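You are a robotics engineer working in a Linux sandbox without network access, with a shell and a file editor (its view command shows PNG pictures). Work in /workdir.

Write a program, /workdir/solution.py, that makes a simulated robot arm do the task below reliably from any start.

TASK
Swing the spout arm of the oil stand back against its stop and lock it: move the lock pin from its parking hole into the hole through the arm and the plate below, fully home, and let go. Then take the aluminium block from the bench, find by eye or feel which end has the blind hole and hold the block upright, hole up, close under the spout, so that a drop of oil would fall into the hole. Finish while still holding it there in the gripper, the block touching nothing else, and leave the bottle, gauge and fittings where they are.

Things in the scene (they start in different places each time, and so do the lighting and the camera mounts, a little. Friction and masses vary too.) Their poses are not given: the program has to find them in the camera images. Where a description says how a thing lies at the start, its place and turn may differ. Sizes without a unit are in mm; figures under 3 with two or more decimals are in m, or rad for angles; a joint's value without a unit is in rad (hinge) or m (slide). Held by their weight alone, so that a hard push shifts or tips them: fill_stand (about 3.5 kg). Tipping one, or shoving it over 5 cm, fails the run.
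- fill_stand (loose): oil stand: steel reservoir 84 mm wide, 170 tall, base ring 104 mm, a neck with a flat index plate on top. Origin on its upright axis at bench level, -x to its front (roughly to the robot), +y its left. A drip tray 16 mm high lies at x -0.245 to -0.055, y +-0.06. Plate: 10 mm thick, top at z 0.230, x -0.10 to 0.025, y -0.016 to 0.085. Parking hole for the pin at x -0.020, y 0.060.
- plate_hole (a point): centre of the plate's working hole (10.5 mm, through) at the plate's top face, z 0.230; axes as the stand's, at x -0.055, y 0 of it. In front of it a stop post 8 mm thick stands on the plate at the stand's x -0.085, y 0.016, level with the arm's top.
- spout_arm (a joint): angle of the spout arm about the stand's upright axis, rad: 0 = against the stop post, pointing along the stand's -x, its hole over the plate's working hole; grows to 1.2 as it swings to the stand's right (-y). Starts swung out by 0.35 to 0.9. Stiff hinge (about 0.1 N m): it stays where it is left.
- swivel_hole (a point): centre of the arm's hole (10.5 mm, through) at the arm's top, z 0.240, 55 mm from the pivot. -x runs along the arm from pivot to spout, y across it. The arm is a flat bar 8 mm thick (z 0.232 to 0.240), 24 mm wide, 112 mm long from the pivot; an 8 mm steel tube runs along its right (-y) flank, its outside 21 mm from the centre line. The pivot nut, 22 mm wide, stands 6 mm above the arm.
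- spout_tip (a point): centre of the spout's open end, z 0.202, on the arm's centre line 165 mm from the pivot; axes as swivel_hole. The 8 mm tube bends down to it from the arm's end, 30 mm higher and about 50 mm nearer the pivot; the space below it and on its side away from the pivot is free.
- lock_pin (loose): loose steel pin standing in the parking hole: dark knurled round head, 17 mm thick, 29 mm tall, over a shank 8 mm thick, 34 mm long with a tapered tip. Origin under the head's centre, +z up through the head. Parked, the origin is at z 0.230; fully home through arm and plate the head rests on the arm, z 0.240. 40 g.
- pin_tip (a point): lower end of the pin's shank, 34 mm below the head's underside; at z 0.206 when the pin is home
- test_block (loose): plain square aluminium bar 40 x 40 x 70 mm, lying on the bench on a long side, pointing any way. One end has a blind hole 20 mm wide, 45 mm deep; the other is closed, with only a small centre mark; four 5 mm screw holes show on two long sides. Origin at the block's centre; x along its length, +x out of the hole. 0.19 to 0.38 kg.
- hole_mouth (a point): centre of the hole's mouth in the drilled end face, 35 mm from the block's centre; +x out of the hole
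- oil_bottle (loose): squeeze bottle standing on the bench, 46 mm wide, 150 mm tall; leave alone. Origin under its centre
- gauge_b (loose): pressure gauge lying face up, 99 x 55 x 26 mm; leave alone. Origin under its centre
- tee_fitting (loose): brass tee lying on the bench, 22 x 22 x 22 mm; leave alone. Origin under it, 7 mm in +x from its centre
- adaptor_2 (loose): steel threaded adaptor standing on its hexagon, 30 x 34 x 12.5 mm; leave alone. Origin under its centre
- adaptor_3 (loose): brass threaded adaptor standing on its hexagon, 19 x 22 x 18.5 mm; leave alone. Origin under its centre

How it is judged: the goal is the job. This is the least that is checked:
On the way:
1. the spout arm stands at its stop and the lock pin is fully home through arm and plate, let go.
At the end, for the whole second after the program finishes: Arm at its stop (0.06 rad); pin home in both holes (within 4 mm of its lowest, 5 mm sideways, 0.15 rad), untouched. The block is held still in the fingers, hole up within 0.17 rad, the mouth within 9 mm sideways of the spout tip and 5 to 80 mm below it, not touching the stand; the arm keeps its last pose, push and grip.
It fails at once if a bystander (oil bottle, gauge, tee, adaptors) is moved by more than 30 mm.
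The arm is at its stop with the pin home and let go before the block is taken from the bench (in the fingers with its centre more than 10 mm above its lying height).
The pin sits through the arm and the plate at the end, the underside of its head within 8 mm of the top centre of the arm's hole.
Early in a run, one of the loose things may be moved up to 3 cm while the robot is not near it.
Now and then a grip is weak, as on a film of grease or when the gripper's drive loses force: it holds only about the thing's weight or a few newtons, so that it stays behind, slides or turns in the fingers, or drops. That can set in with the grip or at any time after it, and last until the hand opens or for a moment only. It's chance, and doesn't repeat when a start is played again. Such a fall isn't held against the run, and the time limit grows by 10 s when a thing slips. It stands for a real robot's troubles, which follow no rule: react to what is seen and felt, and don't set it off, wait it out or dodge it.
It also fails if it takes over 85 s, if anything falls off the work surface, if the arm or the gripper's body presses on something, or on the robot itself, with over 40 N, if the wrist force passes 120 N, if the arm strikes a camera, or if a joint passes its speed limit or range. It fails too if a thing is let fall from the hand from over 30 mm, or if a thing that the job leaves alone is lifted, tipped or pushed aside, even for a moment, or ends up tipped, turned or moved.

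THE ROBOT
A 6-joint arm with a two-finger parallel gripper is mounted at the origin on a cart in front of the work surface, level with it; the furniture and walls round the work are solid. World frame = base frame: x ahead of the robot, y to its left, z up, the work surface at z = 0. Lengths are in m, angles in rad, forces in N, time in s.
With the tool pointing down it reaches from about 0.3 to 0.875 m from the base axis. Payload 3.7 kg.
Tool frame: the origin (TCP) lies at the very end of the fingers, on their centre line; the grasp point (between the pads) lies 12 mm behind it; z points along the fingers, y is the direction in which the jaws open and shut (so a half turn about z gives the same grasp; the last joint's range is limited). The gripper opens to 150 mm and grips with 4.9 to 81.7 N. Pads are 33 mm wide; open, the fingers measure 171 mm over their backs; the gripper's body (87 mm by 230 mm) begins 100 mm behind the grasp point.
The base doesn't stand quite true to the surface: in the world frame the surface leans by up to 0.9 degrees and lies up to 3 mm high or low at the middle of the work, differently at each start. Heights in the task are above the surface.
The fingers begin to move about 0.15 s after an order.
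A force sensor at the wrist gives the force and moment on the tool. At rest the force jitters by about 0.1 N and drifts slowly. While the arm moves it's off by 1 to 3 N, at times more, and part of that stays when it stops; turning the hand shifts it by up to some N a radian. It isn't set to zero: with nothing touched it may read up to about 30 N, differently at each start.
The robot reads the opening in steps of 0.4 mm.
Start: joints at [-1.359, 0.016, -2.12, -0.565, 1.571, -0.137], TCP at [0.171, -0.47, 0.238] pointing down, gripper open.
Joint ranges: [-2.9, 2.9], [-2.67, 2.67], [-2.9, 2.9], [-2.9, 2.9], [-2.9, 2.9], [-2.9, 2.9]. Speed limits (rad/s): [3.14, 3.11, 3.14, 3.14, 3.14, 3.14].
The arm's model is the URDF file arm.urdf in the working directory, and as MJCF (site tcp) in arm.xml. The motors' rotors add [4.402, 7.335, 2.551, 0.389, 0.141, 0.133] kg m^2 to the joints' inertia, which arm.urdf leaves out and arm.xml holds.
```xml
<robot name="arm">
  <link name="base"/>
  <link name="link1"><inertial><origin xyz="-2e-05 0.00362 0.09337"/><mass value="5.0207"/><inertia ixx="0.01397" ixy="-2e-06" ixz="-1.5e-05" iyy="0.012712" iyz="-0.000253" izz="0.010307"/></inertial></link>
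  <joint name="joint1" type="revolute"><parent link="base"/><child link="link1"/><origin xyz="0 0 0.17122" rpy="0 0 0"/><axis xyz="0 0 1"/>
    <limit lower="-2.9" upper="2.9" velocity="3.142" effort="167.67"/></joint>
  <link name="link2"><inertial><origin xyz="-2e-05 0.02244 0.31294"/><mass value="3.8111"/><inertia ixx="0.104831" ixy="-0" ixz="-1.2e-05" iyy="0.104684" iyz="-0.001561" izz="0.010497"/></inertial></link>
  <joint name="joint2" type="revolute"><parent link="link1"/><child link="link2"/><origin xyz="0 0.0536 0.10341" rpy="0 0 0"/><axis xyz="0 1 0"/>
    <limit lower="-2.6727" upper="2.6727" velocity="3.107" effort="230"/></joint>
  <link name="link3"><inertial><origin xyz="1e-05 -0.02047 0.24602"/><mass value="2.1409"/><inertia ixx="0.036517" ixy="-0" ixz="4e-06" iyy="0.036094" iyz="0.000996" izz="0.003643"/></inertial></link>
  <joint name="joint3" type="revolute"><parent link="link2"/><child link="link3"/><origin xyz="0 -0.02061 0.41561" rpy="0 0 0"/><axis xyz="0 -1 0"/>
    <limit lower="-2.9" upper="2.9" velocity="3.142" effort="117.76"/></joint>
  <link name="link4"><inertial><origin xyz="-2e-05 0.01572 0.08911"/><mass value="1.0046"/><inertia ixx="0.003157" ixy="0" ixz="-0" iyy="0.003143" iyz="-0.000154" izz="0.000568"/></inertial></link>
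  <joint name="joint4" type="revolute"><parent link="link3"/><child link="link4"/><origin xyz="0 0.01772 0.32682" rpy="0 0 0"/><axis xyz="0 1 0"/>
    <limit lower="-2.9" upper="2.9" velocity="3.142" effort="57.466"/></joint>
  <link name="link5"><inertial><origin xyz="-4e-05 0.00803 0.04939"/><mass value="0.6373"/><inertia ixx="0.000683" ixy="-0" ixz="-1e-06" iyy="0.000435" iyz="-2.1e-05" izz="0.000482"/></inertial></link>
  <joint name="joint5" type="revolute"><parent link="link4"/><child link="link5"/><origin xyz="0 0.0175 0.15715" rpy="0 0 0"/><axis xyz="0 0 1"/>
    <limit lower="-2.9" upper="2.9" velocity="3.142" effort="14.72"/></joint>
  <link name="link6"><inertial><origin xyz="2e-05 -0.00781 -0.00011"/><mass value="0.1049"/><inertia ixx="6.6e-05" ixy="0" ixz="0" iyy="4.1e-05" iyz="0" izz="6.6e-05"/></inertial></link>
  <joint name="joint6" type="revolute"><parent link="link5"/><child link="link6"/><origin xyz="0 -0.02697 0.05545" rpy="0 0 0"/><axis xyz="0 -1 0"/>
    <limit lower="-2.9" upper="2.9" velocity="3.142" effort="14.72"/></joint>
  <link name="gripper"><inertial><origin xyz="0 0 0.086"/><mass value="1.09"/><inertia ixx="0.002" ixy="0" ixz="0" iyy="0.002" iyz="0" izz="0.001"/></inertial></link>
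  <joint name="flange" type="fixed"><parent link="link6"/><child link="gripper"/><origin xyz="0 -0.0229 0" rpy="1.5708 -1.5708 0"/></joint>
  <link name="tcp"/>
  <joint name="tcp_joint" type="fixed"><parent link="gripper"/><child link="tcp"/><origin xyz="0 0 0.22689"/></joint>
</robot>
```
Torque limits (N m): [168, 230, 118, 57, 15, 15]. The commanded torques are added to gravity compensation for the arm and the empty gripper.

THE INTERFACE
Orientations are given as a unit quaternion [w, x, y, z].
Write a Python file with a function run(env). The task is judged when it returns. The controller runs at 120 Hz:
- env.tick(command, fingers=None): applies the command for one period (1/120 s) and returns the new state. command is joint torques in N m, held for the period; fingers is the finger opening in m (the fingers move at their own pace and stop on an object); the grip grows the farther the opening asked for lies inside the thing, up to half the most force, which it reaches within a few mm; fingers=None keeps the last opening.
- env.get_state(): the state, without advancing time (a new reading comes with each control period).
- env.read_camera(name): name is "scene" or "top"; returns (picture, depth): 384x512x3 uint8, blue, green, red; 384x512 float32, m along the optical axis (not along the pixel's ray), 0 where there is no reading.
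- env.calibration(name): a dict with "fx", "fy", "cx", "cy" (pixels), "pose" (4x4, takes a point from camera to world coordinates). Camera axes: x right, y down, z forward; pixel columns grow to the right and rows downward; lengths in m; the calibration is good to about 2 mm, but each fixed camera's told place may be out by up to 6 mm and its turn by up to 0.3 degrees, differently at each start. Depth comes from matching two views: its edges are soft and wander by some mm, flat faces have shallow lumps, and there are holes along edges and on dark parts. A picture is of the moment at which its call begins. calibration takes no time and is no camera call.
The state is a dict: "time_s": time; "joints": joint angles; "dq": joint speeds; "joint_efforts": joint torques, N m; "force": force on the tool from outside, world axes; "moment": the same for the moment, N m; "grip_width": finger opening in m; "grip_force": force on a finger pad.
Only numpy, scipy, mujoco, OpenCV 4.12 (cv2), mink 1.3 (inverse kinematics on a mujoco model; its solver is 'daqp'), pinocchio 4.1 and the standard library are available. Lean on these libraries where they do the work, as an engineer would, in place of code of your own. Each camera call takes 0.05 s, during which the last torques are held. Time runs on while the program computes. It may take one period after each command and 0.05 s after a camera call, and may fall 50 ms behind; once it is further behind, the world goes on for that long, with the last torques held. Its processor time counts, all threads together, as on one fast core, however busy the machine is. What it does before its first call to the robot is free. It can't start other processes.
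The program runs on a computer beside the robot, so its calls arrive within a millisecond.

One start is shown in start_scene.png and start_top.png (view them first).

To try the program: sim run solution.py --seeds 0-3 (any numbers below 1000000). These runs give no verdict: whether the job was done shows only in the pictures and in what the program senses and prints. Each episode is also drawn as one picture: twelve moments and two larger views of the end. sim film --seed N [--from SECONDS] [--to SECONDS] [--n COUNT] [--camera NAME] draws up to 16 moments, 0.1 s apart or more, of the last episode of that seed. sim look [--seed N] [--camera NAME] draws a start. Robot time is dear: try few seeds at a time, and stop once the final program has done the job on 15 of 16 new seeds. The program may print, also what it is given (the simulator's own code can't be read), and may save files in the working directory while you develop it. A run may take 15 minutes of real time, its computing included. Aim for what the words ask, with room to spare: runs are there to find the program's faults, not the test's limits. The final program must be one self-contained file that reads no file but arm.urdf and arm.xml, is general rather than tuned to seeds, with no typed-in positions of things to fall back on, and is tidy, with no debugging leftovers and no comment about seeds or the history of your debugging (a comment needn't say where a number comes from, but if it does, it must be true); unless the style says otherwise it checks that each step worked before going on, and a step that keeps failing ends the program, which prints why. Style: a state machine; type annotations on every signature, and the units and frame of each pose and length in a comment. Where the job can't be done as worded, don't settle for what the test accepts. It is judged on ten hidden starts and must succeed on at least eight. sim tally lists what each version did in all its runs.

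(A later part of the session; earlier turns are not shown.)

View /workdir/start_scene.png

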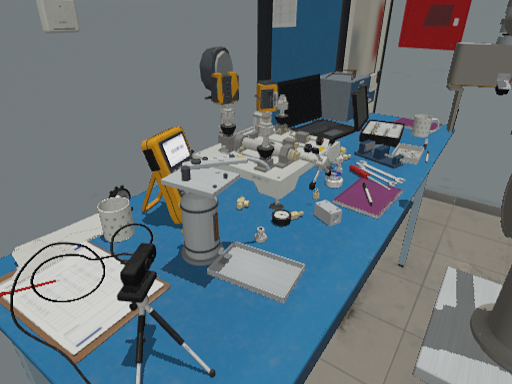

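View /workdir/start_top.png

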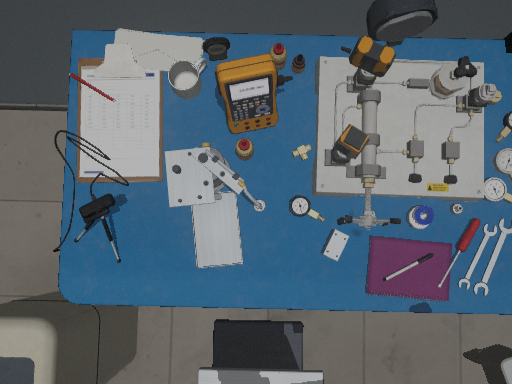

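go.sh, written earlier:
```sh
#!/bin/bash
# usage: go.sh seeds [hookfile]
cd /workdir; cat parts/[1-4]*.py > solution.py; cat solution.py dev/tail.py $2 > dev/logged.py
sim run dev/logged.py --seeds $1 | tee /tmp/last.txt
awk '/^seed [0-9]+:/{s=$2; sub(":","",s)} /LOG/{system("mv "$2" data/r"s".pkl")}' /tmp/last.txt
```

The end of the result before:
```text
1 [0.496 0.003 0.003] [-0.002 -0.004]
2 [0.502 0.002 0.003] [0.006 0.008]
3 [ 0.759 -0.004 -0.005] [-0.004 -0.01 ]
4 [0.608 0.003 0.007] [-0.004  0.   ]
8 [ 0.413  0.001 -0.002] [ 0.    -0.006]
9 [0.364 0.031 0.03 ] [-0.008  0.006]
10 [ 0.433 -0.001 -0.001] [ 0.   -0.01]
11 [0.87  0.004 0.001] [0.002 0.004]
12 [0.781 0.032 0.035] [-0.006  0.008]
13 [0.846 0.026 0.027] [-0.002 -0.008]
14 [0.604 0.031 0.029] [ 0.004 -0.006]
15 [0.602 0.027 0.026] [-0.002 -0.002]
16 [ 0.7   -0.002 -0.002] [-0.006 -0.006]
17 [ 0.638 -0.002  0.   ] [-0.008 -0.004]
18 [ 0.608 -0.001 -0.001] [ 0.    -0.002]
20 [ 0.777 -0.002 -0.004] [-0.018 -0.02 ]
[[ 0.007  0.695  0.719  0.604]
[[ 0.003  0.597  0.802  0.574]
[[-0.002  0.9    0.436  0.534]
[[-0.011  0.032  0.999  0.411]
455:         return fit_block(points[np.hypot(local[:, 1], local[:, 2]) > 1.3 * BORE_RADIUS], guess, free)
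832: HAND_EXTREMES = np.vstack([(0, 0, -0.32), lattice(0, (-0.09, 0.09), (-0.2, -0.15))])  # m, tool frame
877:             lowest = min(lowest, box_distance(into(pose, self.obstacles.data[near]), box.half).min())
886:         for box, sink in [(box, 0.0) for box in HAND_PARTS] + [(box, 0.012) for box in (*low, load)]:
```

```bash
cd /workdir; PYTHONPATH=dev python - <<'E'
from ed import *
sub(2,"""        local = into(guess, points)
        return fit_block(points[np.hypot(local[:, 1], local[:, 2]) > 1.3 * BORE_RADIUS], guess, free)""","""        off_axis = np.linalg.norm(into(guess, points)[:, 1:], axis=1)
        return fit_block(points[off_axis > 1.3 * BORE_RADIUS], guess, free)""")
sub(3,"HAND_EXTREMES = np.vstack([(0, 0, -0.32), lattice(0, (-0.09, 0.09), (-0.2, -0.15))])  # m, tool frame","HAND_EXTREMES = np.vstack([  # m, tool frame\n    (0, 0, -0.32), lattice(0, (-0.09, 0.09), (-0.2, -0.15))])")
sub(3,"            lowest = min(lowest, box_distance(into(pose, self.obstacles.data[near]), box.half).min())","            points = into(pose, self.obstacles.data[near])\n            lowest = min(lowest, box_distance(points, box.half).min())")
span(3,"        low = [Box(shift((0, side","    def clearance","""        fingers = [Box(shift((0, side * (opening / 2 + half[1]), -half[2])), half)
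                   for side in (-1, 1)]  # tool frame
        least = self.FAR
        for boxes, sink in ((HAND_PARTS, 0.0), ((*fingers, load), 0.012)):  # m
            for box in boxes:
                if box and least > 0:
                    least = min(least, self.box_clearance(tool, box, sink))
        return least

""")
sub(2,'''    """How far (m) above its place in the stand's frame a camera sees the plate's top."""''','''    """How far (m) above its place on the stand (a world pose) a camera sees the plate's top."""''')
sub(2,"agree on where the stand is.","agree with the stand's world pose.")
sub(2,'''    """World pose of the stand, from the largest metal patch at the height of its plate."""''','''    """World pose of the stand: the largest metal patch at plate height over the bench (world)."""''')
sub(2,"lying or standing on the bench; its +x","lying or standing on the bench (world); its +x")
sub(2,'''    """World pose, x up, of the pin lying on its side: a dark lump that an earlier view lacks."""''','''    """World pose, x up, of the pin lying on its side: a dark lump that an earlier view lacks.
    `bench` is a world pose."""''')
sub(4,"        self.pin_in_hand = np.linalg.inv(grip)\n","        self.pin_in_hand = np.linalg.inv(grip)  # `grip` is the tool in the pin's frame\n")
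sub(4,"        block = robot.tool() @ self.block.pose\n        miss = into(place, apply(block, MOUTH))\n","        block = robot.tool() @ self.block.pose  # world\n        miss = into(place, apply(block, MOUTH))  # m, world axes\n")
sub(4,"self.stand @ shift(WORK_HOLE)\n","self.stand @ shift(WORK_HOLE)  # world\n")
sub(4,"shift(WORK_HOLE + self.PIN_HOVER * Z)\n","shift(WORK_HOLE + self.PIN_HOVER * Z)  # world\n")
sub(4,"@ self.kinematics.tool(joints)\n","@ self.kinematics.tool(joints)  # world\n")
sub(4,"        before = self.block.pose\n","        before = self.block.pose  # tool frame\n")
sub(4,"self.kinematics.tool(grasp.ready)\n        way_out","self.kinematics.tool(grasp.ready)  # world\n        way_out")
sub(4,"self.scene, self.bench))\n","self.scene, self.bench))  # world\n")
E
cat parts/[1-4]*.py > solution.py; awk 'length>100{print FNR": "$0}' solution.py
cat > dev/short.sh <<'E'
#!/bin/bash
cd /workdir; sim run solution.py --seeds $1 | tee -a data/final.txt | grep -vE '^ +[0-9.]+ s  (CALIBRATE|SURVEY|PULL_PIN|INSERT_PIN|PICK_BLOCK|CARRY_BLOCK|INSPECT_BLOCK|PRESENT_BLOCK)$|printed:'
E
chmod +x dev/short.sh; dev/short.sh 100-103
```

```text
seed 100: ran (36.78 s, 1.27 s of it while the program computed)
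  peaks (forces smoothed over 0.04 s; joint_speed as a share of its limit): {'wrist_N': 4.01, 'joint_speed': 0.65}
      3.4 s  SWING_ARM
             mouth 0.4 mm aside of the spout and 21 mm below it, leaning 0.02 rad
     35.5 s  Done: arm locked, block held under the spout.
seed 101: ran (43.68 s, 1.38 s of it while the program computed)
  peaks (forces smoothed over 0.04 s; joint_speed as a share of its limit): {'wrist_N': 4.17, 'joint_speed': 0.66}
      3.4 s  SWING_ARM
     12.7 s  SWING_ARM
             mouth 0.3 mm aside of the spout and 22 mm below it, leaning 0.00 rad
     42.4 s  Done: arm locked, block held under the spout.
seed 102: ran (36.21 s, 1.03 s of it while the program computed)
  peaks (forces smoothed over 0.04 s; joint_speed as a share of its limit): {'wrist_N': 3.99, 'joint_speed': 0.65}
      3.3 s  SWING_ARM
             mouth 0.1 mm aside of the spout and 22 mm below it, leaning 0.01 rad
     34.9 s  Done: arm locked, block held under the spout.
seed 103: ran (35.33 s, 1.25 s of it while the program computed)
  peaks (forces smoothed over 0.04 s; joint_speed as a share of its limit): {'wrist_N': 3.94, 'joint_speed': 0.62}
      3.4 s  SWING_ARM
             mouth 0.1 mm aside of the spout and 21 mm below it, leaning 0.00 rad
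     34.0 s  Done: arm locked, block held under the spout.
seed 100 drawn, picture: /workdir/pics/film_37_100.png
seed 101 drawn, picture: /workdir/pics/film_37_101.png
seed 102 drawn, picture: /workdir/pics/film_37_102.png
seed 103 drawn, picture: /workdir/pics/film_37_103.png
4 run
```

```bash
cd /workdir; cat > dev/hook.py <<'E'
Job.pull_pin=lambda self: (print('TEST: stops here; arm',self.arm_angle),State.DONE)[1]
E
dev/go.sh 101,14 dev/hook.py; cat > /tmp/d.py <<'E'
import sys; sys.path.insert(0,'dev')
from rp import *
from plot import plot
rows=[]
for s in (101,14):
    a,b=replay(s,0),replay(s,1); print(a.arm_angle,b.arm_angle,(b.stand-a.stand)[:3,3]); L=pickle.load(open(f'data/r{s}.pkl','rb'))['log']; i=np.searchsorted(L[:,0],6.5); L=L[i:i+480]
    P=into(b.stand,np.array([b.kinematics.tool(q)[:3,3] for q in L[:,1:7]])); rows+=[('y',np.maximum(P[:,1]+.0165,-.028)),('F',L[:,13:16]@b.stand[:3,:3])]
plot(rows,L[:,0],H=260)
E
python /tmp/d.py
```

View /tmp/p.png

```text
seed 101: ran (21.4 s, 0.8 s of it while the program computed)
  peaks (forces smoothed over 0.04 s; joint_speed as a share of its limit): {'wrist_N': 4.13, 'joint_speed': 0.66}
  printed:
      0.0 s  CALIBRATE
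      2.6 s  SURVEY
      3.3 s  SWING_ARM
     10.6 s  SURVEY
     12.6 s  SWING_ARM
     18.0 s  SURVEY
     20.1 s  PULL_PIN
    TEST: stops here; arm 0.0019574205021849513
     20.1 s  Done: arm locked, block held under the spout.
    LOG data/run_18452.pkl
seed 14: ran (13.04 s, 0.68 s of it while the program computed)
  peaks (forces smoothed over 0.04 s; joint_speed as a share of its limit): {'wrist_N': 3.84, 'joint_speed': 0.64}
  printed:
      0.0 s  CALIBRATE
      2.6 s  SURVEY
      3.3 s  SWING_ARM
      9.9 s  SURVEY
     11.7 s  PULL_PIN
    TEST: stops here; arm 0.016812279242422172
     11.7 s  Done: arm locked, block held under the spout.
    LOG data/run_89232.pkl
seed 14 drawn, picture: /workdir/pics/film_39_14.png
seed 101 drawn, picture: /workdir/pics/film_39_101.png
2 run
0.8891399558646521 0.01959995397018379 [-0.  0. -0.]
0.6054288124413283 0.016797459431844054 [ 0.  0. -0.]
```

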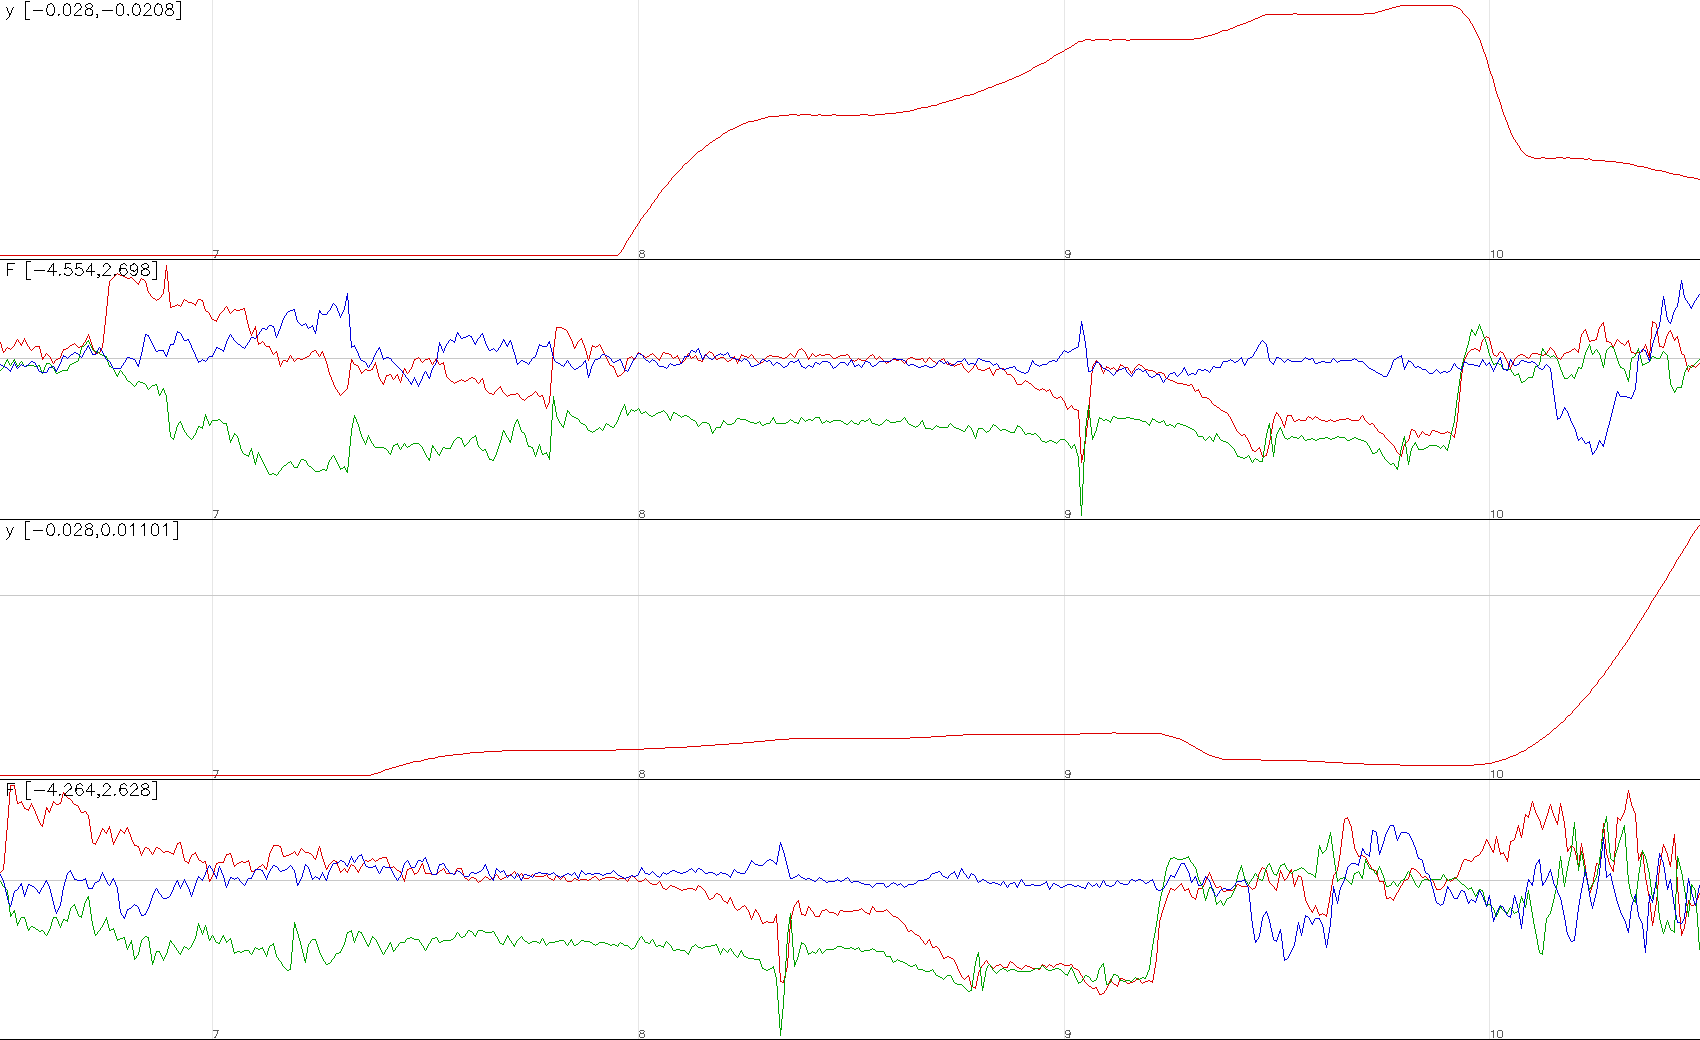

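```bash
cd /workdir; PYTHONPATH=dev python - <<'E'
from ed import *
sub(4,"apply(turn(angle * Z), (-0.074, TUBE_FLANK, PLATE_TOP - 0.003))","apply(turn(angle * Z), self.PUSH_POINT)")
sub(4,"    PIN_OPENING =","    PUSH_POINT = np.array([-0.074, TUBE_FLANK, PLATE_TOP - 0.003])  # m, arm frame: a finger's edge\n    PIN_OPENING =")
sub(4,"        robot, left = self.robot, self.stand[:3, 1]\n","        robot = self.robot\n        onward = self.stand[:3, :3] @ np.cross(self.PUSH_POINT, Z)  # world: the push at the stop\n        onward /= np.linalg.norm(onward)\n")
sub(4,"remaining * left, 0.01, 4.0","remaining * onward, 0.01, 4.5")
sub(4,"@ left\n","@ onward\n"); sub(4,"-0.005 * left","-0.005 * onward")
E
dev/go.sh 101,14,12 dev/hook.py | grep -E 'seed.*ran|peaks|TEST|SWING|fail'; python /tmp/d.py
```

View /tmp/p.png

```text
seed 101: ran (13.66 s, 0.68 s of it while the program computed)
  peaks (forces smoothed over 0.04 s; joint_speed as a share of its limit): {'wrist_N': 4.51, 'joint_speed': 0.66}
      3.3 s  SWING_ARM
    TEST: stops here; arm 0.004782525391998218
seed 14: ran (12.82 s, 0.66 s of it while the program computed)
  peaks (forces smoothed over 0.04 s; joint_speed as a share of its limit): {'wrist_N': 4.48, 'joint_speed': 0.64}
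      3.3 s  SWING_ARM
    TEST: stops here; arm -0.004350468740177596
seed 12: ran (13.68 s, 0.57 s of it while the program computed)
  peaks (forces smoothed over 0.04 s; joint_speed as a share of its limit): {'wrist_N': 4.28, 'joint_speed': 0.66}
      3.3 s  SWING_ARM
    TEST: stops here; arm 0.0004366398090039892
0.8900464800615302 0.004780973504705122 [-0. -0.  0.]
0.6067445283361461 -0.004348557719718926 [-0.  0.  0.]
```

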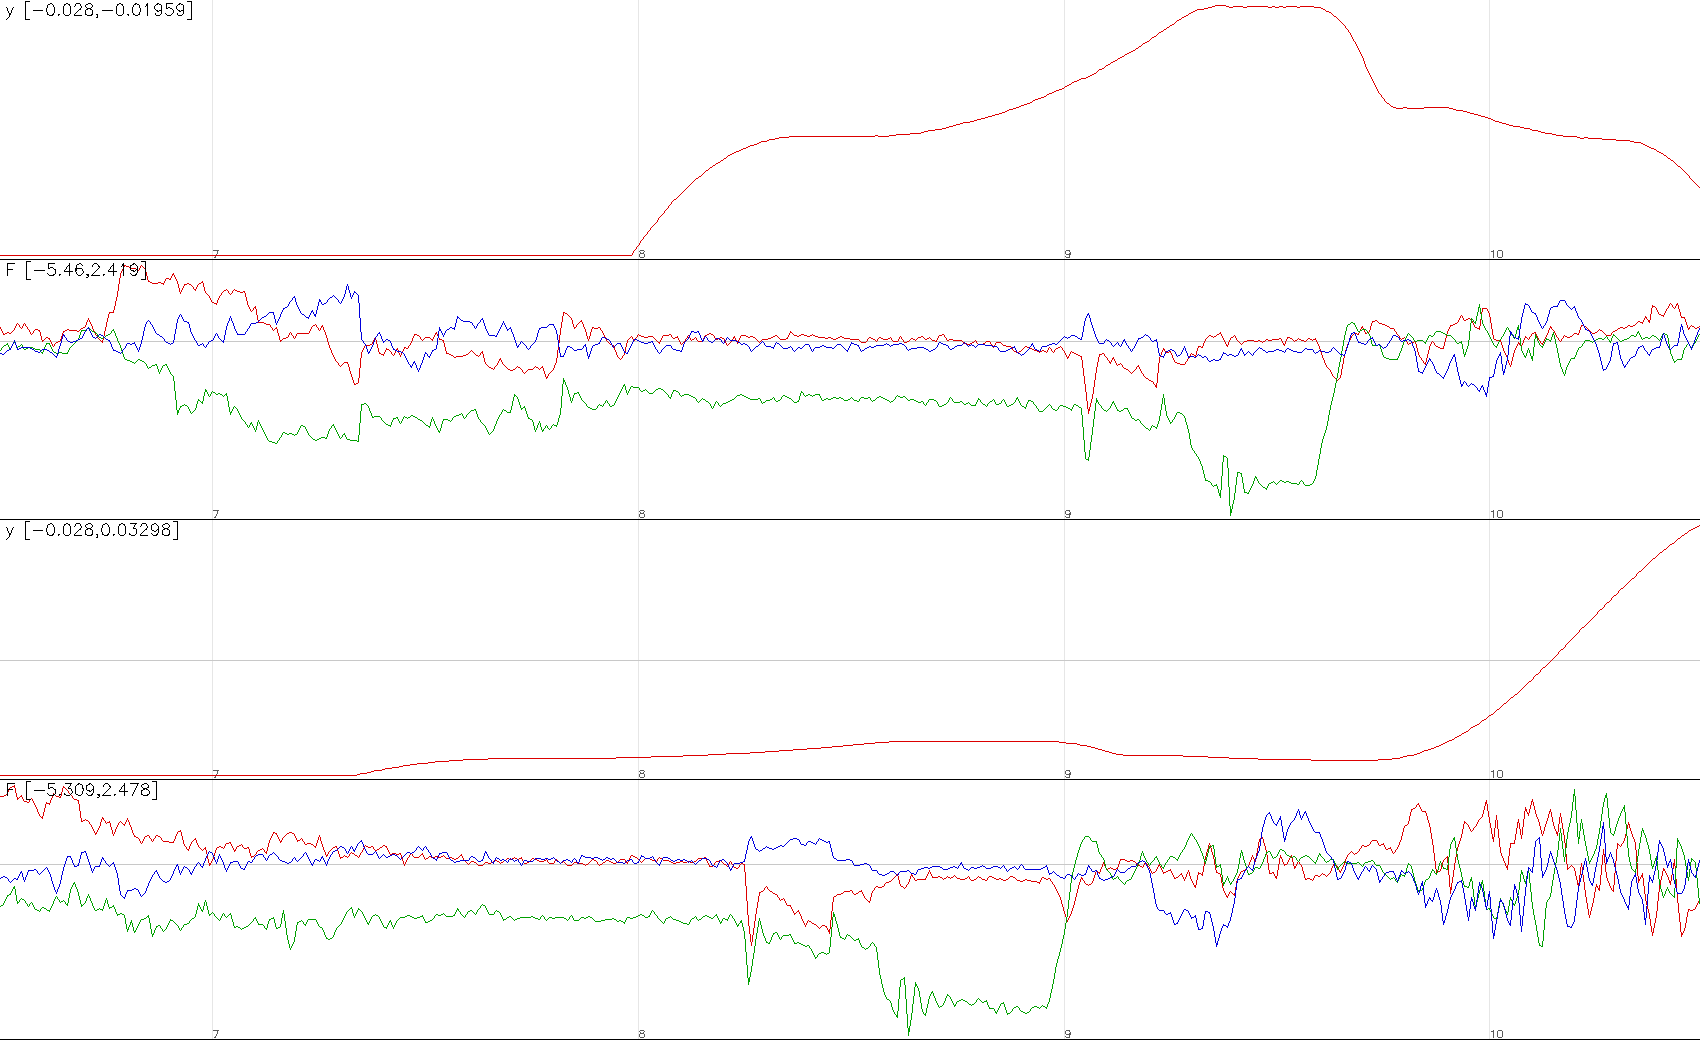

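```bash
cd /workdir && cat parts/[1-4]*.py | cmp - solution.py && wc -l solution.py && awk 'length>100' solution.py; cat dev/short.sh; python - <<'E'
import ast,re
src=open('solution.py').read()
t=ast.parse(src)
names=[]
for n in ast.walk(t):
    if isinstance(n,(ast.FunctionDef,)):
        for a in n.args.args+n.args.kwonlyargs+([n.args.vararg] if n.args.vararg else [])+([n.args.kwarg] if n.args.kwarg else []):
            if a.annotation is None and a.arg not in('self','cls'): print('noann',n.name,a.arg)
        if n.returns is None: print('noret',n.name)
        names.append(n.name)
    if isinstance(n,ast.ClassDef): names.append(n.name)
    if isinstance(n,ast.Lambda): print('lambda',n.lineno)
for n in t.body:
    if isinstance(n,ast.Assign):
        for x in n.targets:
            for y in ast.walk(x):
                if isinstance(y,ast.Name): names.append(y.id)
    if isinstance(n,(ast.Import,ast.ImportFrom)):
        for a in n.names: names.append(a.asname or a.name)
for n in names:
    if len(re.findall(r'\b'+re.escape(n)+r'\b',src))<2: print('unused',n)
for m in set(re.findall(r'self\.(\w+)\s*[:=]',src)):
    if len(re.findall(r'\.'+m+r'\b',src))<2: print('unused attr',m)
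E
grep -n -i -E 'seed|debug|todo|hack' solution.py; python -m pyflakes solution.py 2>&1 | head
```

```bash
cd /workdir && sed -n 1,520p solution.py
```

```bash
cd /workdir && sed -n 520,960p solution.py
```

```bash
cd /workdir && sed -n 960,1500p solution.py
```

```text
1485 solution.py
#!/bin/bash
cd /workdir; sim run solution.py --seeds $1 | tee -a data/final.txt | grep -vE '^ +[0-9.]+ s  (CALIBRATE|SURVEY|PULL_PIN|INSERT_PIN|PICK_BLOCK|CARRY_BLOCK|INSPECT_BLOCK|PRESENT_BLOCK)$|printed:'
unused calibrate
unused survey
unused swing_arm
unused pull_pin
unused fetch_pin
unused carry_pin
unused insert_pin
unused pick_block
unused carry_block
unused inspect_block
unused present_block
unused lay_block
unused Rotation
unused attr KNOCK
574:    def solve(self, tasks: list[mink.Task], seed: Array) -> Array | None:
575:        """Joint angles near `seed` that meet the tasks, if there are any."""
576:        self.configuration.update(seed)
585:    def seed(self, tool: Pose, flipped: bool = False) -> Array:
595:    def reach(self, tool: Pose, seed: Array | None = None) -> Array | None:
597:        if seed is None:
598:            seed = self.seed(tool)
600:        return self.solve([self.tool_task], seed)
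602:    def upright(self, point: Array, axis: Array, place: Pose, seed: Array) -> Array | None:
608:            mink.SO3.from_matrix(self.tool(seed)[:3, :3]), place[:3, 3]))
611:        return self.solve([position, direction], seed)
981:        with the load (tool frame). `flipped` is as for Kinematics.seed."""
982:        there = self.kinematics.reach(tool, self.kinematics.seed(tool, flipped))
997:        across the y axis of a box (world pose; half sizes in m). `flipped`: see Kinematics.seed."""
1031:            seeds = [np.array([0.8 if bend < 2 else -0.4, 0.5, -2.3, pitch - 2.8, bend, roll])
1033:            rises = [self.kinematics.tool(seed)[2, :3] @ axis for seed in seeds]
1034:            joints = self.kinematics.upright(point, axis, place, seeds[int(np.argmax(rises))])
solution.py:30:1: 'scipy.spatial.transform.Rotation' imported but unused
```

```text
"""Lock the oil stand's spout arm, then hold the test block, hole up, under the spout.

Units are m, rad, N and s throughout. A pose is a 4x4 matrix that takes points from a
thing's own frame to the frame named in its comment. The frames are:
  world  the robot's base
  bench  the world, tilted and lifted so that the work surface is z = 0
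  stand  origin on the stand's axis at bench level, -x to its front, +y to its left
  arm    the stand's frame, turned with the spout arm
  tool   origin at the fingertips, z along the fingers, y along the jaws' travel
  block  origin at the block's centre, +x out of the end taken to be the drilled one
  pin    origin under the centre of the head, +z up through the head
"""
import heapq
import time
from collections import Counter
from collections.abc import Callable, Iterator
from enum import Enum, auto
from itertools import pairwise, product
from typing import Any, NamedTuple

import cv2
import mink
import mujoco
import numpy as np
from numpy.typing import ArrayLike
from scipy import ndimage
from scipy.interpolate import CubicSpline
from scipy.optimize import least_squares
from scipy.spatial import cKDTree
from scipy.spatial.transform import Rotation

Array = np.ndarray
Pose = np.ndarray
X, Y, Z = np.eye(3)
PERIOD = 1 / 120  # s

# The stand: m, stand frame (SPOUT_TIP and WORK_HOLE hold for the arm frame too).
PLATE_TOP, ARM_TOP, NUT_TOP = 0.230, 0.240, 0.246
PLATE_FRONT, PLATE_BACK, PLATE_RIGHT, PLATE_LEFT = -0.100, 0.025, -0.016, 0.085
PARK_HOLE = np.array([-0.020, 0.060, PLATE_TOP])
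WORK_HOLE = np.array([-0.055, 0.0, ARM_TOP])
STOP_POST = np.array([-0.085, 0.016, ARM_TOP])
SPOUT_TIP = np.array([-0.165, 0.0, 0.202])
TUBE_FLANK = -0.021  # m, arm frame: y of the tube's outside
TUBE_CLAMP = (-0.0815, -0.0148, 0.242), (0.006, 0.007, 0)  # m, arm frame: centre, half sizes
TUBE_FITTING = (-0.1015, -0.0099, 0.240), (0.007, 0.0056, 0)  # likewise
AT_STOP = 0.02  # rad: the largest arm angle taken as "at the stop"

# The pin, the block and the bottle: m, in their own frames.
HEAD_WIDTH, HEAD_HEIGHT, SHANK_LENGTH = 0.017, 0.029, 0.034
BLOCK_HALF = np.array([0.035, 0.020, 0.020])
MOUTH = BLOCK_HALF * X
BORE_RADIUS = 0.010
BOTTLE_HEIGHT = 0.150

# The hand: m, tool frame.
GRASP_POINT = -0.012 * Z
PAD_HALF_WIDTH, FINGER_THICKNESS, FINGER_LENGTH = 0.0165, 0.0105, 0.110
PANEL_HALF_X, PANEL_HALF_Y, PANEL_Z = 0.0225, 0.1103, -0.227  # pale panel on the body's back


class StepFailed(Exception):
    """A step did not work; the message says what was seen or felt."""


# ------------------------------------------------------------------------------ geometry

class Box(NamedTuple):
    """A box with rounded edges."""
    pose: Pose  # of its centre, in the frame named where the box is made
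    half: Array  # m, without the rounding
    radius: float = 0.0  # m


def shift(offset: ArrayLike) -> Pose:
    """A pure translation by `offset` (m)."""
    pose = np.eye(4)
    pose[:3, 3] = offset
    return pose


def turn(rotation_vector: ArrayLike) -> Pose:
    """A pure rotation by `rotation_vector` (rad)."""
    pose = np.eye(4)
    pose[:3, :3] = cv2.Rodrigues(np.asarray(rotation_vector, float))[0]
    return pose


def apply(pose: Pose, points: ArrayLike) -> Array:
    """Take points (m) from the pose's own frame to its parent frame."""
    return np.asarray(points) @ pose[:3, :3].T + pose[:3, 3]


def into(pose: Pose, points: ArrayLike) -> Array:
    """Take points (m) from the pose's parent frame into its own."""
    return (np.asarray(points) - pose[:3, 3]) @ pose[:3, :3]


def lattice(xs: ArrayLike, ys: ArrayLike, zs: ArrayLike) -> Array:
    """Every combination of the three coordinates, one to a row."""
    return np.stack(np.meshgrid(xs, ys, zs, indexing="ij"), -1).reshape(-1, 3)


def compass(count: int) -> Array:
    """Unit vectors spread evenly round the z axis."""
    angles = np.arange(count) * 2 * np.pi / count
    return np.c_[np.cos(angles), np.sin(angles), np.zeros(count)]


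def box_distance(points: Array, half: ArrayLike) -> Array:
    """Signed distance (m) of points, given in a box's frame, from its surface."""
    beyond = np.abs(points) - half
    return np.linalg.norm(np.maximum(beyond, 0), axis=-1) + np.minimum(beyond.max(-1), 0)


def ease(phase: float) -> float:
    """Minimum-jerk progress from 0 to 1."""
    phase = min(phase, 1.0)
    return phase**3 * (10 - 15 * phase + 6 * phase**2)


def pointing_down(position: ArrayLike, yaw: float) -> Pose:
    """Tool pose with the fingertips at `position` (m) and tool x at `yaw` (rad), any frame."""
    return shift(position) @ turn(yaw * Z) @ turn(np.pi * X)


# -------------------------------------------------------------------------------- vision

class View:
    """A camera's picture and depth, averaged over a few frames."""

    def __init__(self, calibration: dict[str, Any], frames: list[tuple[Array, Array]]) -> None:
        self.focal = np.array([calibration["fx"], calibration["fy"]])  # pixels
        self.centre = np.array([calibration["cx"], calibration["cy"]])  # pixels
        self.pose = np.array(calibration["pose"])  # camera in the world
        picture = sum(frame[0].astype(np.float32) for frame in frames) / len(frames)
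        self.blue, self.green, self.red = cv2.split(picture)
        readings = sum((frame[1] > 0).astype(np.float32) for frame in frames)
        # m along the optical axis; NaN where there is no reading
        self.depth = sum(frame[1] for frame in frames) / np.where(readings, readings, np.nan)

    def points(self, frame: Pose, sharp: bool = False) -> Array:
        """Each pixel's point (m) in `frame` (a world pose); `sharp` squares up depth steps."""
        depth = self.depth
        if sharp:
            window = np.ones((7, 7), np.uint8)
            near = cv2.erode(np.nan_to_num(depth, nan=99.0), window)
            far = cv2.dilate(np.nan_to_num(depth), window)
            nearest = np.where(far - depth < depth - near, far, near)
            depth = np.where(far - near > 0.05, nearest, depth)
        rows, columns = np.ogrid[:depth.shape[0], :depth.shape[1]]
        seen = np.stack([(columns - self.centre[0]) / self.focal[0] * depth,
                         (rows - self.centre[1]) / self.focal[1] * depth, depth], -1)
        return apply(np.linalg.inv(frame) @ self.pose, seen)

    def pixels(self, points: Array) -> Array:
        """Column and row at which world points (m) appear."""
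        seen = into(self.pose, points)
        return seen[..., :2] / seen[..., 2:] * self.focal + self.centre

    def sample(self, channel: Array, points: Array) -> Array:
        """The channel's values where world points (m) appear."""
        pixels = self.pixels(points)
        return ndimage.map_coordinates(channel, [pixels[..., 1], pixels[..., 0]], order=1)

    def bench_coloured(self) -> Array:
        """Mask of the pixels that have the work surface's blue."""
        return self.blue > 1.5 * self.red

    def grey(self) -> Array:
        """Mask of the pixels that have the colour of bare metal."""
        spread = np.abs(self.blue - self.green) + np.abs(self.red - self.green)
        return spread < 0.25 * self.green


def straight_edge(start: ArrayLike, end: ArrayLike, darker: Array, count: int) -> Array:
    """Edge samples along a line: rows of a point (m) and the direction to the darker side."""
    return np.c_[np.linspace(start, end, count), np.tile(darker, (count, 1))]


def dark_disc(centre: ArrayLike, radius: float, count: int) -> Array:
    """Edge samples, as straight_edge gives them, round a level dark disc (m)."""
    return np.c_[centre + radius * compass(count), -compass(count)]


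def dark_oblong(centre: ArrayLike, half: ArrayLike) -> Array:
    """Edge samples, as straight_edge gives them, round a level dark rectangle (m)."""
    return np.vstack([
        straight_edge(centre + (out - 0.7 * along) * half, centre + (out + 0.7 * along) * half,
                      -out, 12) for out, along in ((X, Y), (-X, Y), (Y, X), (-Y, X))])


def astride(edges: Array, gap: float) -> Array:
    """The points (m) that lie `gap` (m) to the lighter and to the darker side of edge samples."""
    return np.stack([edges[:, :3] - gap * edges[:, 3:], edges[:, :3] + gap * edges[:, 3:]])


def match_edges(view: View, channel: Array, pose: Pose, edges: Array, reach: float,
                swing: float, steps: int) -> tuple[Pose, float]:
    """Slide a world pose by up to `reach` (m) and turn it by up to `swing` (rad) in its own
    xy plane until its edges show the most contrast. Returns the pose and that contrast."""
    pairs = astride(edges, max(0.001, reach / steps))
    spread = np.linspace(-1, 1, 2 * steps + 1)
    offsets = lattice(reach * spread, reach * spread, 0)
    best, most = pose, -np.inf
    for angle in swing * spread:
        points = apply(pose @ turn(angle * Z), pairs) + (offsets @ pose[:3, :3].T)[:, None, None]
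        values = view.sample(channel, points)
        contrast = (values[:, 0] - values[:, 1]).mean(-1)
        if contrast.max() > most:
            best, most = pose @ shift(offsets[contrast.argmax()]) @ turn(angle * Z), contrast.max()
    return best, float(most)


def find_hand(top: View, tool: Pose) -> Pose:
    """The tool's world pose as the top camera has it, given the true one."""
    points = top.points(tool) - PANEL_Z * Z
    on_panel = box_distance(np.abs(points) - 0.075 * Y, (0.010, 0.022, 0.020)) < 0
    if on_panel.sum() < 100:
        raise StepFailed("the top camera does not see the hand")
    pose = tool @ shift(np.median(points[on_panel, 2]) * Z)
    edges = []
    for across, along in product((-1, 1), repeat=2):
        x, y = across * PANEL_HALF_X, along * PANEL_HALF_Y
        edges += [straight_edge((x, 0.55 * y, PANEL_Z), (x, 0.9 * y, PANEL_Z), across * X, 16),
                  straight_edge((0, y, PANEL_Z), (0.65 * x, y, PANEL_Z), along * Y, 10)]
    # Only the panel's border turns from cool to warm grey: colour finds it, brightness refines.
    pose, _ = match_edges(top, top.blue - 0.85 * top.red, pose, np.vstack(edges)[::2],
                          0.015, 0.005, 10)
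    pose, contrast = match_edges(top, top.blue, pose, np.vstack(edges), 0.0018, 0.009, 7)
    if contrast < 8:
        raise StepFailed("the hand's back panel is not clear in the top picture")
    return pose


def find_bench(top: View) -> Pose:
    """World pose of the bench frame, fitted to the blue work surface."""
    points = top.points(np.eye(4))[top.bench_coloured()][::10]
    points = points[np.abs(points[:, 2]) < 0.03]
    basis = np.c_[points[:, :2], np.ones(len(points))]
    kept = np.ones(len(points), bool)
    for _ in range(3):
        plane = np.linalg.lstsq(basis[kept], points[kept, 2])[0]
        kept = np.abs(basis @ plane - points[:, 2]) < 0.006
    return shift(plane[2] * Z) @ turn((plane[1], -plane[0], 0))


def stand_edges() -> Array:
    """Edge samples (m, stand frame) of the plate's outline, the pivot nut and the stop post."""
    def corner(x: float, y: float) -> Array:
        return np.array([x, y, PLATE_TOP])

    return np.vstack([
        straight_edge(corner(-0.097, PLATE_LEFT), corner(0.022, PLATE_LEFT), Y, 48),
        straight_edge(corner(PLATE_FRONT, 0.016), corner(PLATE_FRONT, 0.082), -X, 27),
        straight_edge(corner(PLATE_BACK, 0.022), corner(PLATE_BACK, 0.082), X, 24),
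        dark_disc(NUT_TOP * Z, 0.011, 30), dark_disc(STOP_POST, 0.004, 18)])


def plate_height_error(view: View, stand: Pose) -> float:
    """How far (m) above its place on the stand (a world pose) a camera sees the plate's top."""
    points = view.points(stand) - (-0.065, 0.050, PLATE_TOP)
    heights = points[np.all(np.abs(points) < (0.022, 0.022, 0.015), -1), 2]
    if len(heights) < 30:
        raise StepFailed("the stand's plate is not in view")
    return float(np.median(heights))


def find_stand(top: View, bench: Pose) -> Pose:
    """World pose of the stand: the largest metal patch at plate height over the bench (world)."""
    points = top.points(bench)
    level = ndimage.binary_opening((np.abs(points[..., 2] - PLATE_TOP) < 0.007) & top.grey())
    labels, count = ndimage.label(level)
    if count == 0:
        raise StepFailed("the stand is not in view")
    patch = points[labels == 1 + np.bincount(labels.ravel())[1:].argmax()]
    middle = np.array([-0.045, 0.040, 0.0])  # m, stand frame: of the plate's uncovered part
    edges = stand_edges() - np.r_[middle, 0, 0, 0]
    pose = bench @ shift(patch.mean(0) * (1, 1, 0))
    pose, _ = match_edges(top, top.red, pose, edges[::3], 0.024, 0.8, 12)
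    # The plate's own depth and the bench's are about equally good guides to its height.
    pose = pose @ shift(0.5 * plate_height_error(top, pose @ shift(-middle)) * Z)
    pose, _ = match_edges(top, top.red, pose, edges, 0.004, 0.06, 4)
    pose, contrast = match_edges(top, top.red, pose, edges, 0.001, 0.015, 5)
    if contrast < 25:
        raise StepFailed("the stand's plate is not clear in the top picture")
    return pose @ shift(-middle)


def find_arm_angle(top: View, stand: Pose) -> float:
    """Angle (rad) of the spout arm: roughly from its outer end's height, finely from the clamp
    and the brass fitting on its tube. `stand` is a world pose."""
    points = top.points(stand).reshape(-1, 3)
    points = points[np.abs(points[:, 2] - ARM_TOP) < 0.02]
    angles = np.arctan2(-points[:, 1], -points[:, 0])
    off_plate = (points[:, 0] < PLATE_FRONT - 0.004) | (points[:, 1] < PLATE_RIGHT - 0.004)
    outer_end = np.abs(np.hypot(points[:, 0], points[:, 1]) - 0.115) < 0.02
    angles = angles[off_plate & outer_end & (angles > -0.2) & (angles < 1.45)]
    if len(angles) < 5:
        raise StepFailed("the spout arm is not in view")
    pairs = astride(np.vstack([dark_oblong(*TUBE_CLAMP), dark_oblong(*TUBE_FITTING)]), 0.0015)
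    trials = np.median(angles) + np.arange(-0.22, 0.12, 0.002)
    values = top.sample(top.blue, np.stack([apply(stand @ turn(a * Z), pairs) for a in trials]))
    return float(trials[(values[:, 0] - values[:, 1]).mean(-1).argmax()])


def scene_offset(scene: View, stand: Pose) -> Array:
    """World shift (m) that makes the scene camera agree with the stand's world pose."""
    pose = stand @ shift(plate_height_error(scene, stand) * Z)
    points = scene.points(pose).reshape(-1, 3)
    wall = points[(np.abs(points[:, 2] - 0.09) < 0.05) & (np.hypot(*points[:, :2].T) < 0.056), :2]
    if len(wall) < 100:
        raise StepFailed("the scene camera does not see the reservoir")

    def misfit(centre: Array) -> Array:
        return np.linalg.norm(wall - centre, axis=1) - 0.042

    centre = least_squares(misfit, np.zeros(2), loss="cauchy", f_scale=0.0015).x
    return stand[:3, 3] - apply(pose, np.r_[centre, 0])


def pin_height(scene: View, hole: Pose) -> float | None:
    """How far (m) the pin's head is above the mouth of a hole (a world pose); None: no pin."""
    points = scene.points(hole)
    head = (np.hypot(points[..., 0], points[..., 1]) < 0.015) & (points[..., 2] > 0.010)
    heights = points[head & (points[..., 2] < 0.07), 2]
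    height = np.percentile(heights, 95) - HEAD_HEIGHT if len(heights) >= 12 else -np.inf
    return float(height) if height > -0.009 else None


def find_fallen_pin(top: View, before: View, bench: Pose) -> Pose:
    """World pose, x up, of the pin lying on its side: a dark lump that an earlier view lacks.
    `bench` is a world pose."""
    floor = before.points(bench)
    rise = np.clip(np.nan_to_num(before.depth - top.depth), -0.02, 0.02)  # m
    metal = np.percentile(top.green[top.grey()], 90)
    darkness = np.maximum(top.green / metal, 1.6 - 1.6 * top.red / np.maximum(top.blue, 1))
    changed = np.abs(top.red - before.red) + np.abs(top.blue - before.blue) > 20
    labels, count = ndimage.label(ndimage.binary_opening(changed & (darkness < 0.6)))
    bulks = ndimage.sum_labels(rise > 0.006, labels, np.arange(count + 1))[1:]
    if bulks.max(initial=0) < 20:
        raise StepFailed("the pin is lost from view")
    head = (labels == 1 + bulks.argmax()) & np.isfinite(before.depth)
    camera = into(bench, top.pose[:3, 3])
    ray = floor[head].mean(0) - camera
    height = np.percentile(floor[head, 2], 40) + HEAD_WIDTH / 2
    pose = bench @ shift(camera + ray * (height - camera[2]) / ray[2])
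    half = np.array([HEAD_HEIGHT, HEAD_WIDTH, 0]) / 2
    edges = dark_oblong(np.zeros(3), half)
    pose, _ = match_edges(top, np.clip(darkness, 0.45, 0.8), pose, edges, 0.008, 1.6, 10)
    pose, _ = match_edges(top, np.clip(darkness, 0.45, 0.8), pose, edges, 0.0015, 0.16, 5)
    shank = lattice(np.linspace(0.022, 0.042, 10), (-0.002, 0.002), 0)
    if top.sample(rise, apply(pose, shank)).mean() < top.sample(rise, apply(pose, -shank)).mean():
        pose = pose @ turn(np.pi * Z)
    return pose @ shift(half * X) @ turn(-np.pi / 2 * Y)


def fit_block(points: Array, guess: Pose, free: list[int]) -> tuple[Pose, float]:
    """Fit the block's surface to points (m), in the frame in which `guess` is given. `free`
    picks the shifts (0-2) and turns (3-5) of the block's frame that may change. Returns the
    pose and the share of the points that lie on the block."""
    def moved(values: Array) -> Pose:
        change = np.zeros(6)
        change[free] = values
        return guess @ shift(change[:3]) @ turn(change[3:] / BLOCK_HALF[0])

    def misfit(values: Array) -> Array:
        return np.r_[box_distance(into(moved(values), points), BLOCK_HALF), 0.05 * values]

    values = np.zeros(len(free))
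    for scale in (0.005, 0.0015):
        values = least_squares(misfit, values, loss="cauchy", f_scale=scale, x_scale=0.005,
                               max_nfev=20).x
    return moved(values), float(np.mean(np.abs(misfit(values)) < 0.004))


def find_block(top: View, scene: View, bench: Pose) -> Pose:
    """World pose of the block, lying or standing on the bench (world); its +x may be either end."""
    points = np.vstack([view.points(bench)[view.grey()] for view in (top, scene)])
    points = points[(points[:, 2] > 0.012) & (points[:, 2] < 0.095)
                    & (np.hypot(points[:, 0], points[:, 1]) < 0.85)]
    above = top.points(bench)
    heights = cv2.medianBlur(np.nan_to_num(above[..., 2]).astype(np.float32), 3)
    flat = ndimage.morphological_gradient(heights, 3) < 0.008
    faces = ndimage.binary_opening(flat & top.grey() & (heights > 0.033) & (heights < 0.09))
    labels, count = ndimage.label(ndimage.binary_dilation(faces, iterations=4))
    fits = []
    for label in range(1, count + 1):
        face = above[faces & (labels == label) & np.isfinite(top.depth)]
        if not 25 < len(face) < 600:
            continue
        centre, sides, degrees = cv2.minAreaRect(face[:, :2].astype(np.float32))
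        height = np.median(face[:, 2])
        heading = turn(np.radians(degrees + 90 * (sides[0] < sides[1])) * Z)
        near = points[np.linalg.norm(points[:, :2] - centre, axis=1) < 0.05]
        if len(near) < 150:
            continue
        guesses = [shift((*centre, height - BLOCK_HALF[2])) @ heading @ turn(angle * Z)
                   for angle in (0, np.pi / 2)]
        if height > 0.06:
            guesses = [shift((*centre, height - BLOCK_HALF[0])) @ heading @ turn(-np.pi / 2 * Y)]
        for guess in guesses:
            pose, share = fit_block(near, guess, [0, 1, 2, 3 if height > 0.06 else 5])
            leaning, leaning_share = fit_block(near, pose, [0, 1, 2, 3, 4, 5])
            fits.append((leaning_share, leaning) if leaning_share > share + 0.08 else (share, pose))
    shares = [share for share, _ in fits]
    if max(shares, default=0) < 0.6:
        raise StepFailed("the block is not in view on the bench")
    return bench @ fits[int(np.argmax(shares))][1]


def centre_mark(view: View, end: Pose) -> float:
    """Contrast (0 to 1) of the best small dark spot near the middle of an end face, whose
    world pose has its x axis along the block. The closed end has one; the drilled end not."""
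    spread = np.linspace(-0.007, 0.007, 15)
    spots = apply(end, lattice(0, spread, spread))
    pixel = into(view.pose, end[:3, 3])[2] / view.focal[0]  # m
    rings = spots[:, None] + 2 * pixel * compass(12) @ view.pose[:3, :3].T
    around = view.sample(view.green, rings).min(-1)
    return float(np.max(1 - view.sample(view.green, spots) / np.maximum(around, 1)))


def point_to_hole(scene: View, block: Pose) -> Pose:
    """The block's world pose with +x at the end that looks drilled to the scene camera."""
    to_camera = into(block, scene.pose[:3, 3])
    if to_camera[0] < 0:
        block = block @ turn(np.pi * Z)
    facing = abs(to_camera[0]) / np.linalg.norm(to_camera)  # the mark fades when seen aslant
    closed = centre_mark(scene, block @ shift(MOUTH)) > 0.05 + 0.2 * facing
    return block @ turn(np.pi * Z) if closed else block


def slip_between(before: Pose, after: Pose) -> float:
    """Mean distance (m) between the block's ends in two poses, given in the same frame."""
    ends = np.array([MOUTH, -MOUTH])
    return float(np.linalg.norm(apply(after, ends) - apply(before, ends), axis=1).mean())


def find_held_block(views: list[View], tool: Pose, expected: Pose,
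                    stand: Pose) -> tuple[Pose, bool]:
    """The pose (tool frame) of the upright block between the fingers, where it may have slid or
    turned from the `expected` one, and whether enough of a side shows to measure all of that.
    If not, only its height is measured. `tool` and `stand` are world poses."""
    points = np.vstack([
        view.points(tool)[ndimage.morphological_gradient(np.nan_to_num(view.depth), 3) < 0.014]
        for view in views])
    points = points[box_distance(points + 0.01 * Z, (0.07, 0.017, 0.07)) < 0]
    spout = cKDTree(into(tool, apply(stand, stand_points(0.0))))
    points = points[spout.query(points)[0] > 0.014]
    if len(points) < 40:
        raise StepFailed("the block is not in view between the fingers")

    def refit(guess: Pose, free: list[int]) -> tuple[Pose, float]:
        """As fit_block, without the points that lie in the bore."""
        off_axis = np.linalg.norm(into(guess, points)[:, 1:], axis=1)
        return fit_block(points[off_axis > 1.3 * BORE_RADIUS], guess, free)

    down = -tool[2, :3] * (1, 0, 1)  # tool frame
    for angle, sag in product((0, -0.5, 0.5), (0, 0.02)):
        pose, _ = fit_block(points, shift(sag * down) @ expected @ turn(angle * Y), [0, 2, 4])
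        pose, share = refit(pose, [0, 2, 4])
        local = into(pose, points)
        on_side = local[np.abs(np.abs(local[:, 2]) - BLOCK_HALF[2]) < 0.003, 0]
        bands_seen = np.sum(np.histogram(on_side, 7, (-BLOCK_HALF[0], BLOCK_HALF[0]))[0] > 10)
        if share > 0.85 and bands_seen >= 4:
            return pose, True
    pose, share = refit(expected, [0])
    if share < 0.65:
        raise StepFailed("the block has turned in the fingers")
    return pose, False


def mouth_offset(top: View, block: Pose) -> float:
    """How far (m) along the z axis of the upright block's world pose its mouth really is, by
    the bore's rim and the face's edges in the top picture."""
    outward = np.roll(compass(40), 1, axis=1)
    edges = np.vstack([np.c_[MOUTH + BORE_RADIUS * outward, outward]] + [
        straight_edge(BLOCK_HALF * (1, -0.85, side), BLOCK_HALF * (1, 0.85, side), Z, 14)
        for side in (-1, 1)])
    offsets = np.arange(-0.02, 0.02, 0.0004)
    values = top.sample(top.red, apply(block, astride(edges, 0.0012)
                                       + offsets[:, None, None, None] * Z))
    return float(offsets[np.sqrt(np.abs(values[:, 0] - values[:, 1])).mean(-1).argmax()])


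def bore_depth(top: View, block: Pose) -> float:
    """How deep (m) the top camera sees into the block's +x end (world pose)."""
    middle = apply(block, MOUTH + lattice(0, (-0.002, 0.002), np.linspace(-0.008, 0.008, 9)))
    depths = top.sample(np.nan_to_num(top.depth), middle) - into(top.pose, middle)[:, 2]
    return float(np.percentile(depths, 85))


def stand_points(arm_angle: float) -> Array:
    """Points (m, stand frame) on the stand's plate, arm, tube, reservoir and tray rim."""
    arm = np.vstack([lattice(np.linspace(-0.115, 0.02, 20), (TUBE_FLANK, -0.005, 0.012), ARM_TOP),
                     np.linspace((-0.115, -0.008, 0.230), SPOUT_TIP, 10)])
    return np.vstack([
        apply(turn(arm_angle * Z), arm),
        lattice(np.linspace(PLATE_FRONT, PLATE_BACK, 14), np.linspace(PLATE_RIGHT, PLATE_LEFT, 12),
                PLATE_TOP),
        *(0.046 * compass(28) + height * Z for height in np.arange(0.01, 0.19, 0.012)),
        lattice(np.linspace(-0.245, -0.055, 32), (-0.06, 0.06), 0.016),
        lattice((-0.245, -0.055), np.linspace(-0.06, 0.06, 21), 0.016)])


def find_obstacles(top: View, scene: View, bench: Pose, stand: Array, tool: Pose,
                   target: Box | None) -> Array:
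    """World points (m) on all that stands on the bench, but for the hand (at `tool`) and the
    `target` (both world). The stand's points are given. The rest is taken to be solid from its
    top down, except where the scene camera sees through."""
    def wanted(world: Array) -> Array:
        if target is None:
            return np.ones(len(world), bool)
        return box_distance(into(target.pose, world), target.half) > target.radius

    covered = np.zeros(top.depth.shape, np.uint8)
    for column, row in top.pixels(stand[into(bench, stand)[:, 2] > 0.1]).round().astype(int):
        cv2.circle(covered, (column, row), 8, 1, -1)
    hand = top.pixels(apply(tool, lattice((-0.08, 0.045), (-0.135, 0.135), (-0.35, 0.02))))
    cv2.fillConvexPoly(covered, cv2.convexHull(hand.astype(np.int32)), 1)
```

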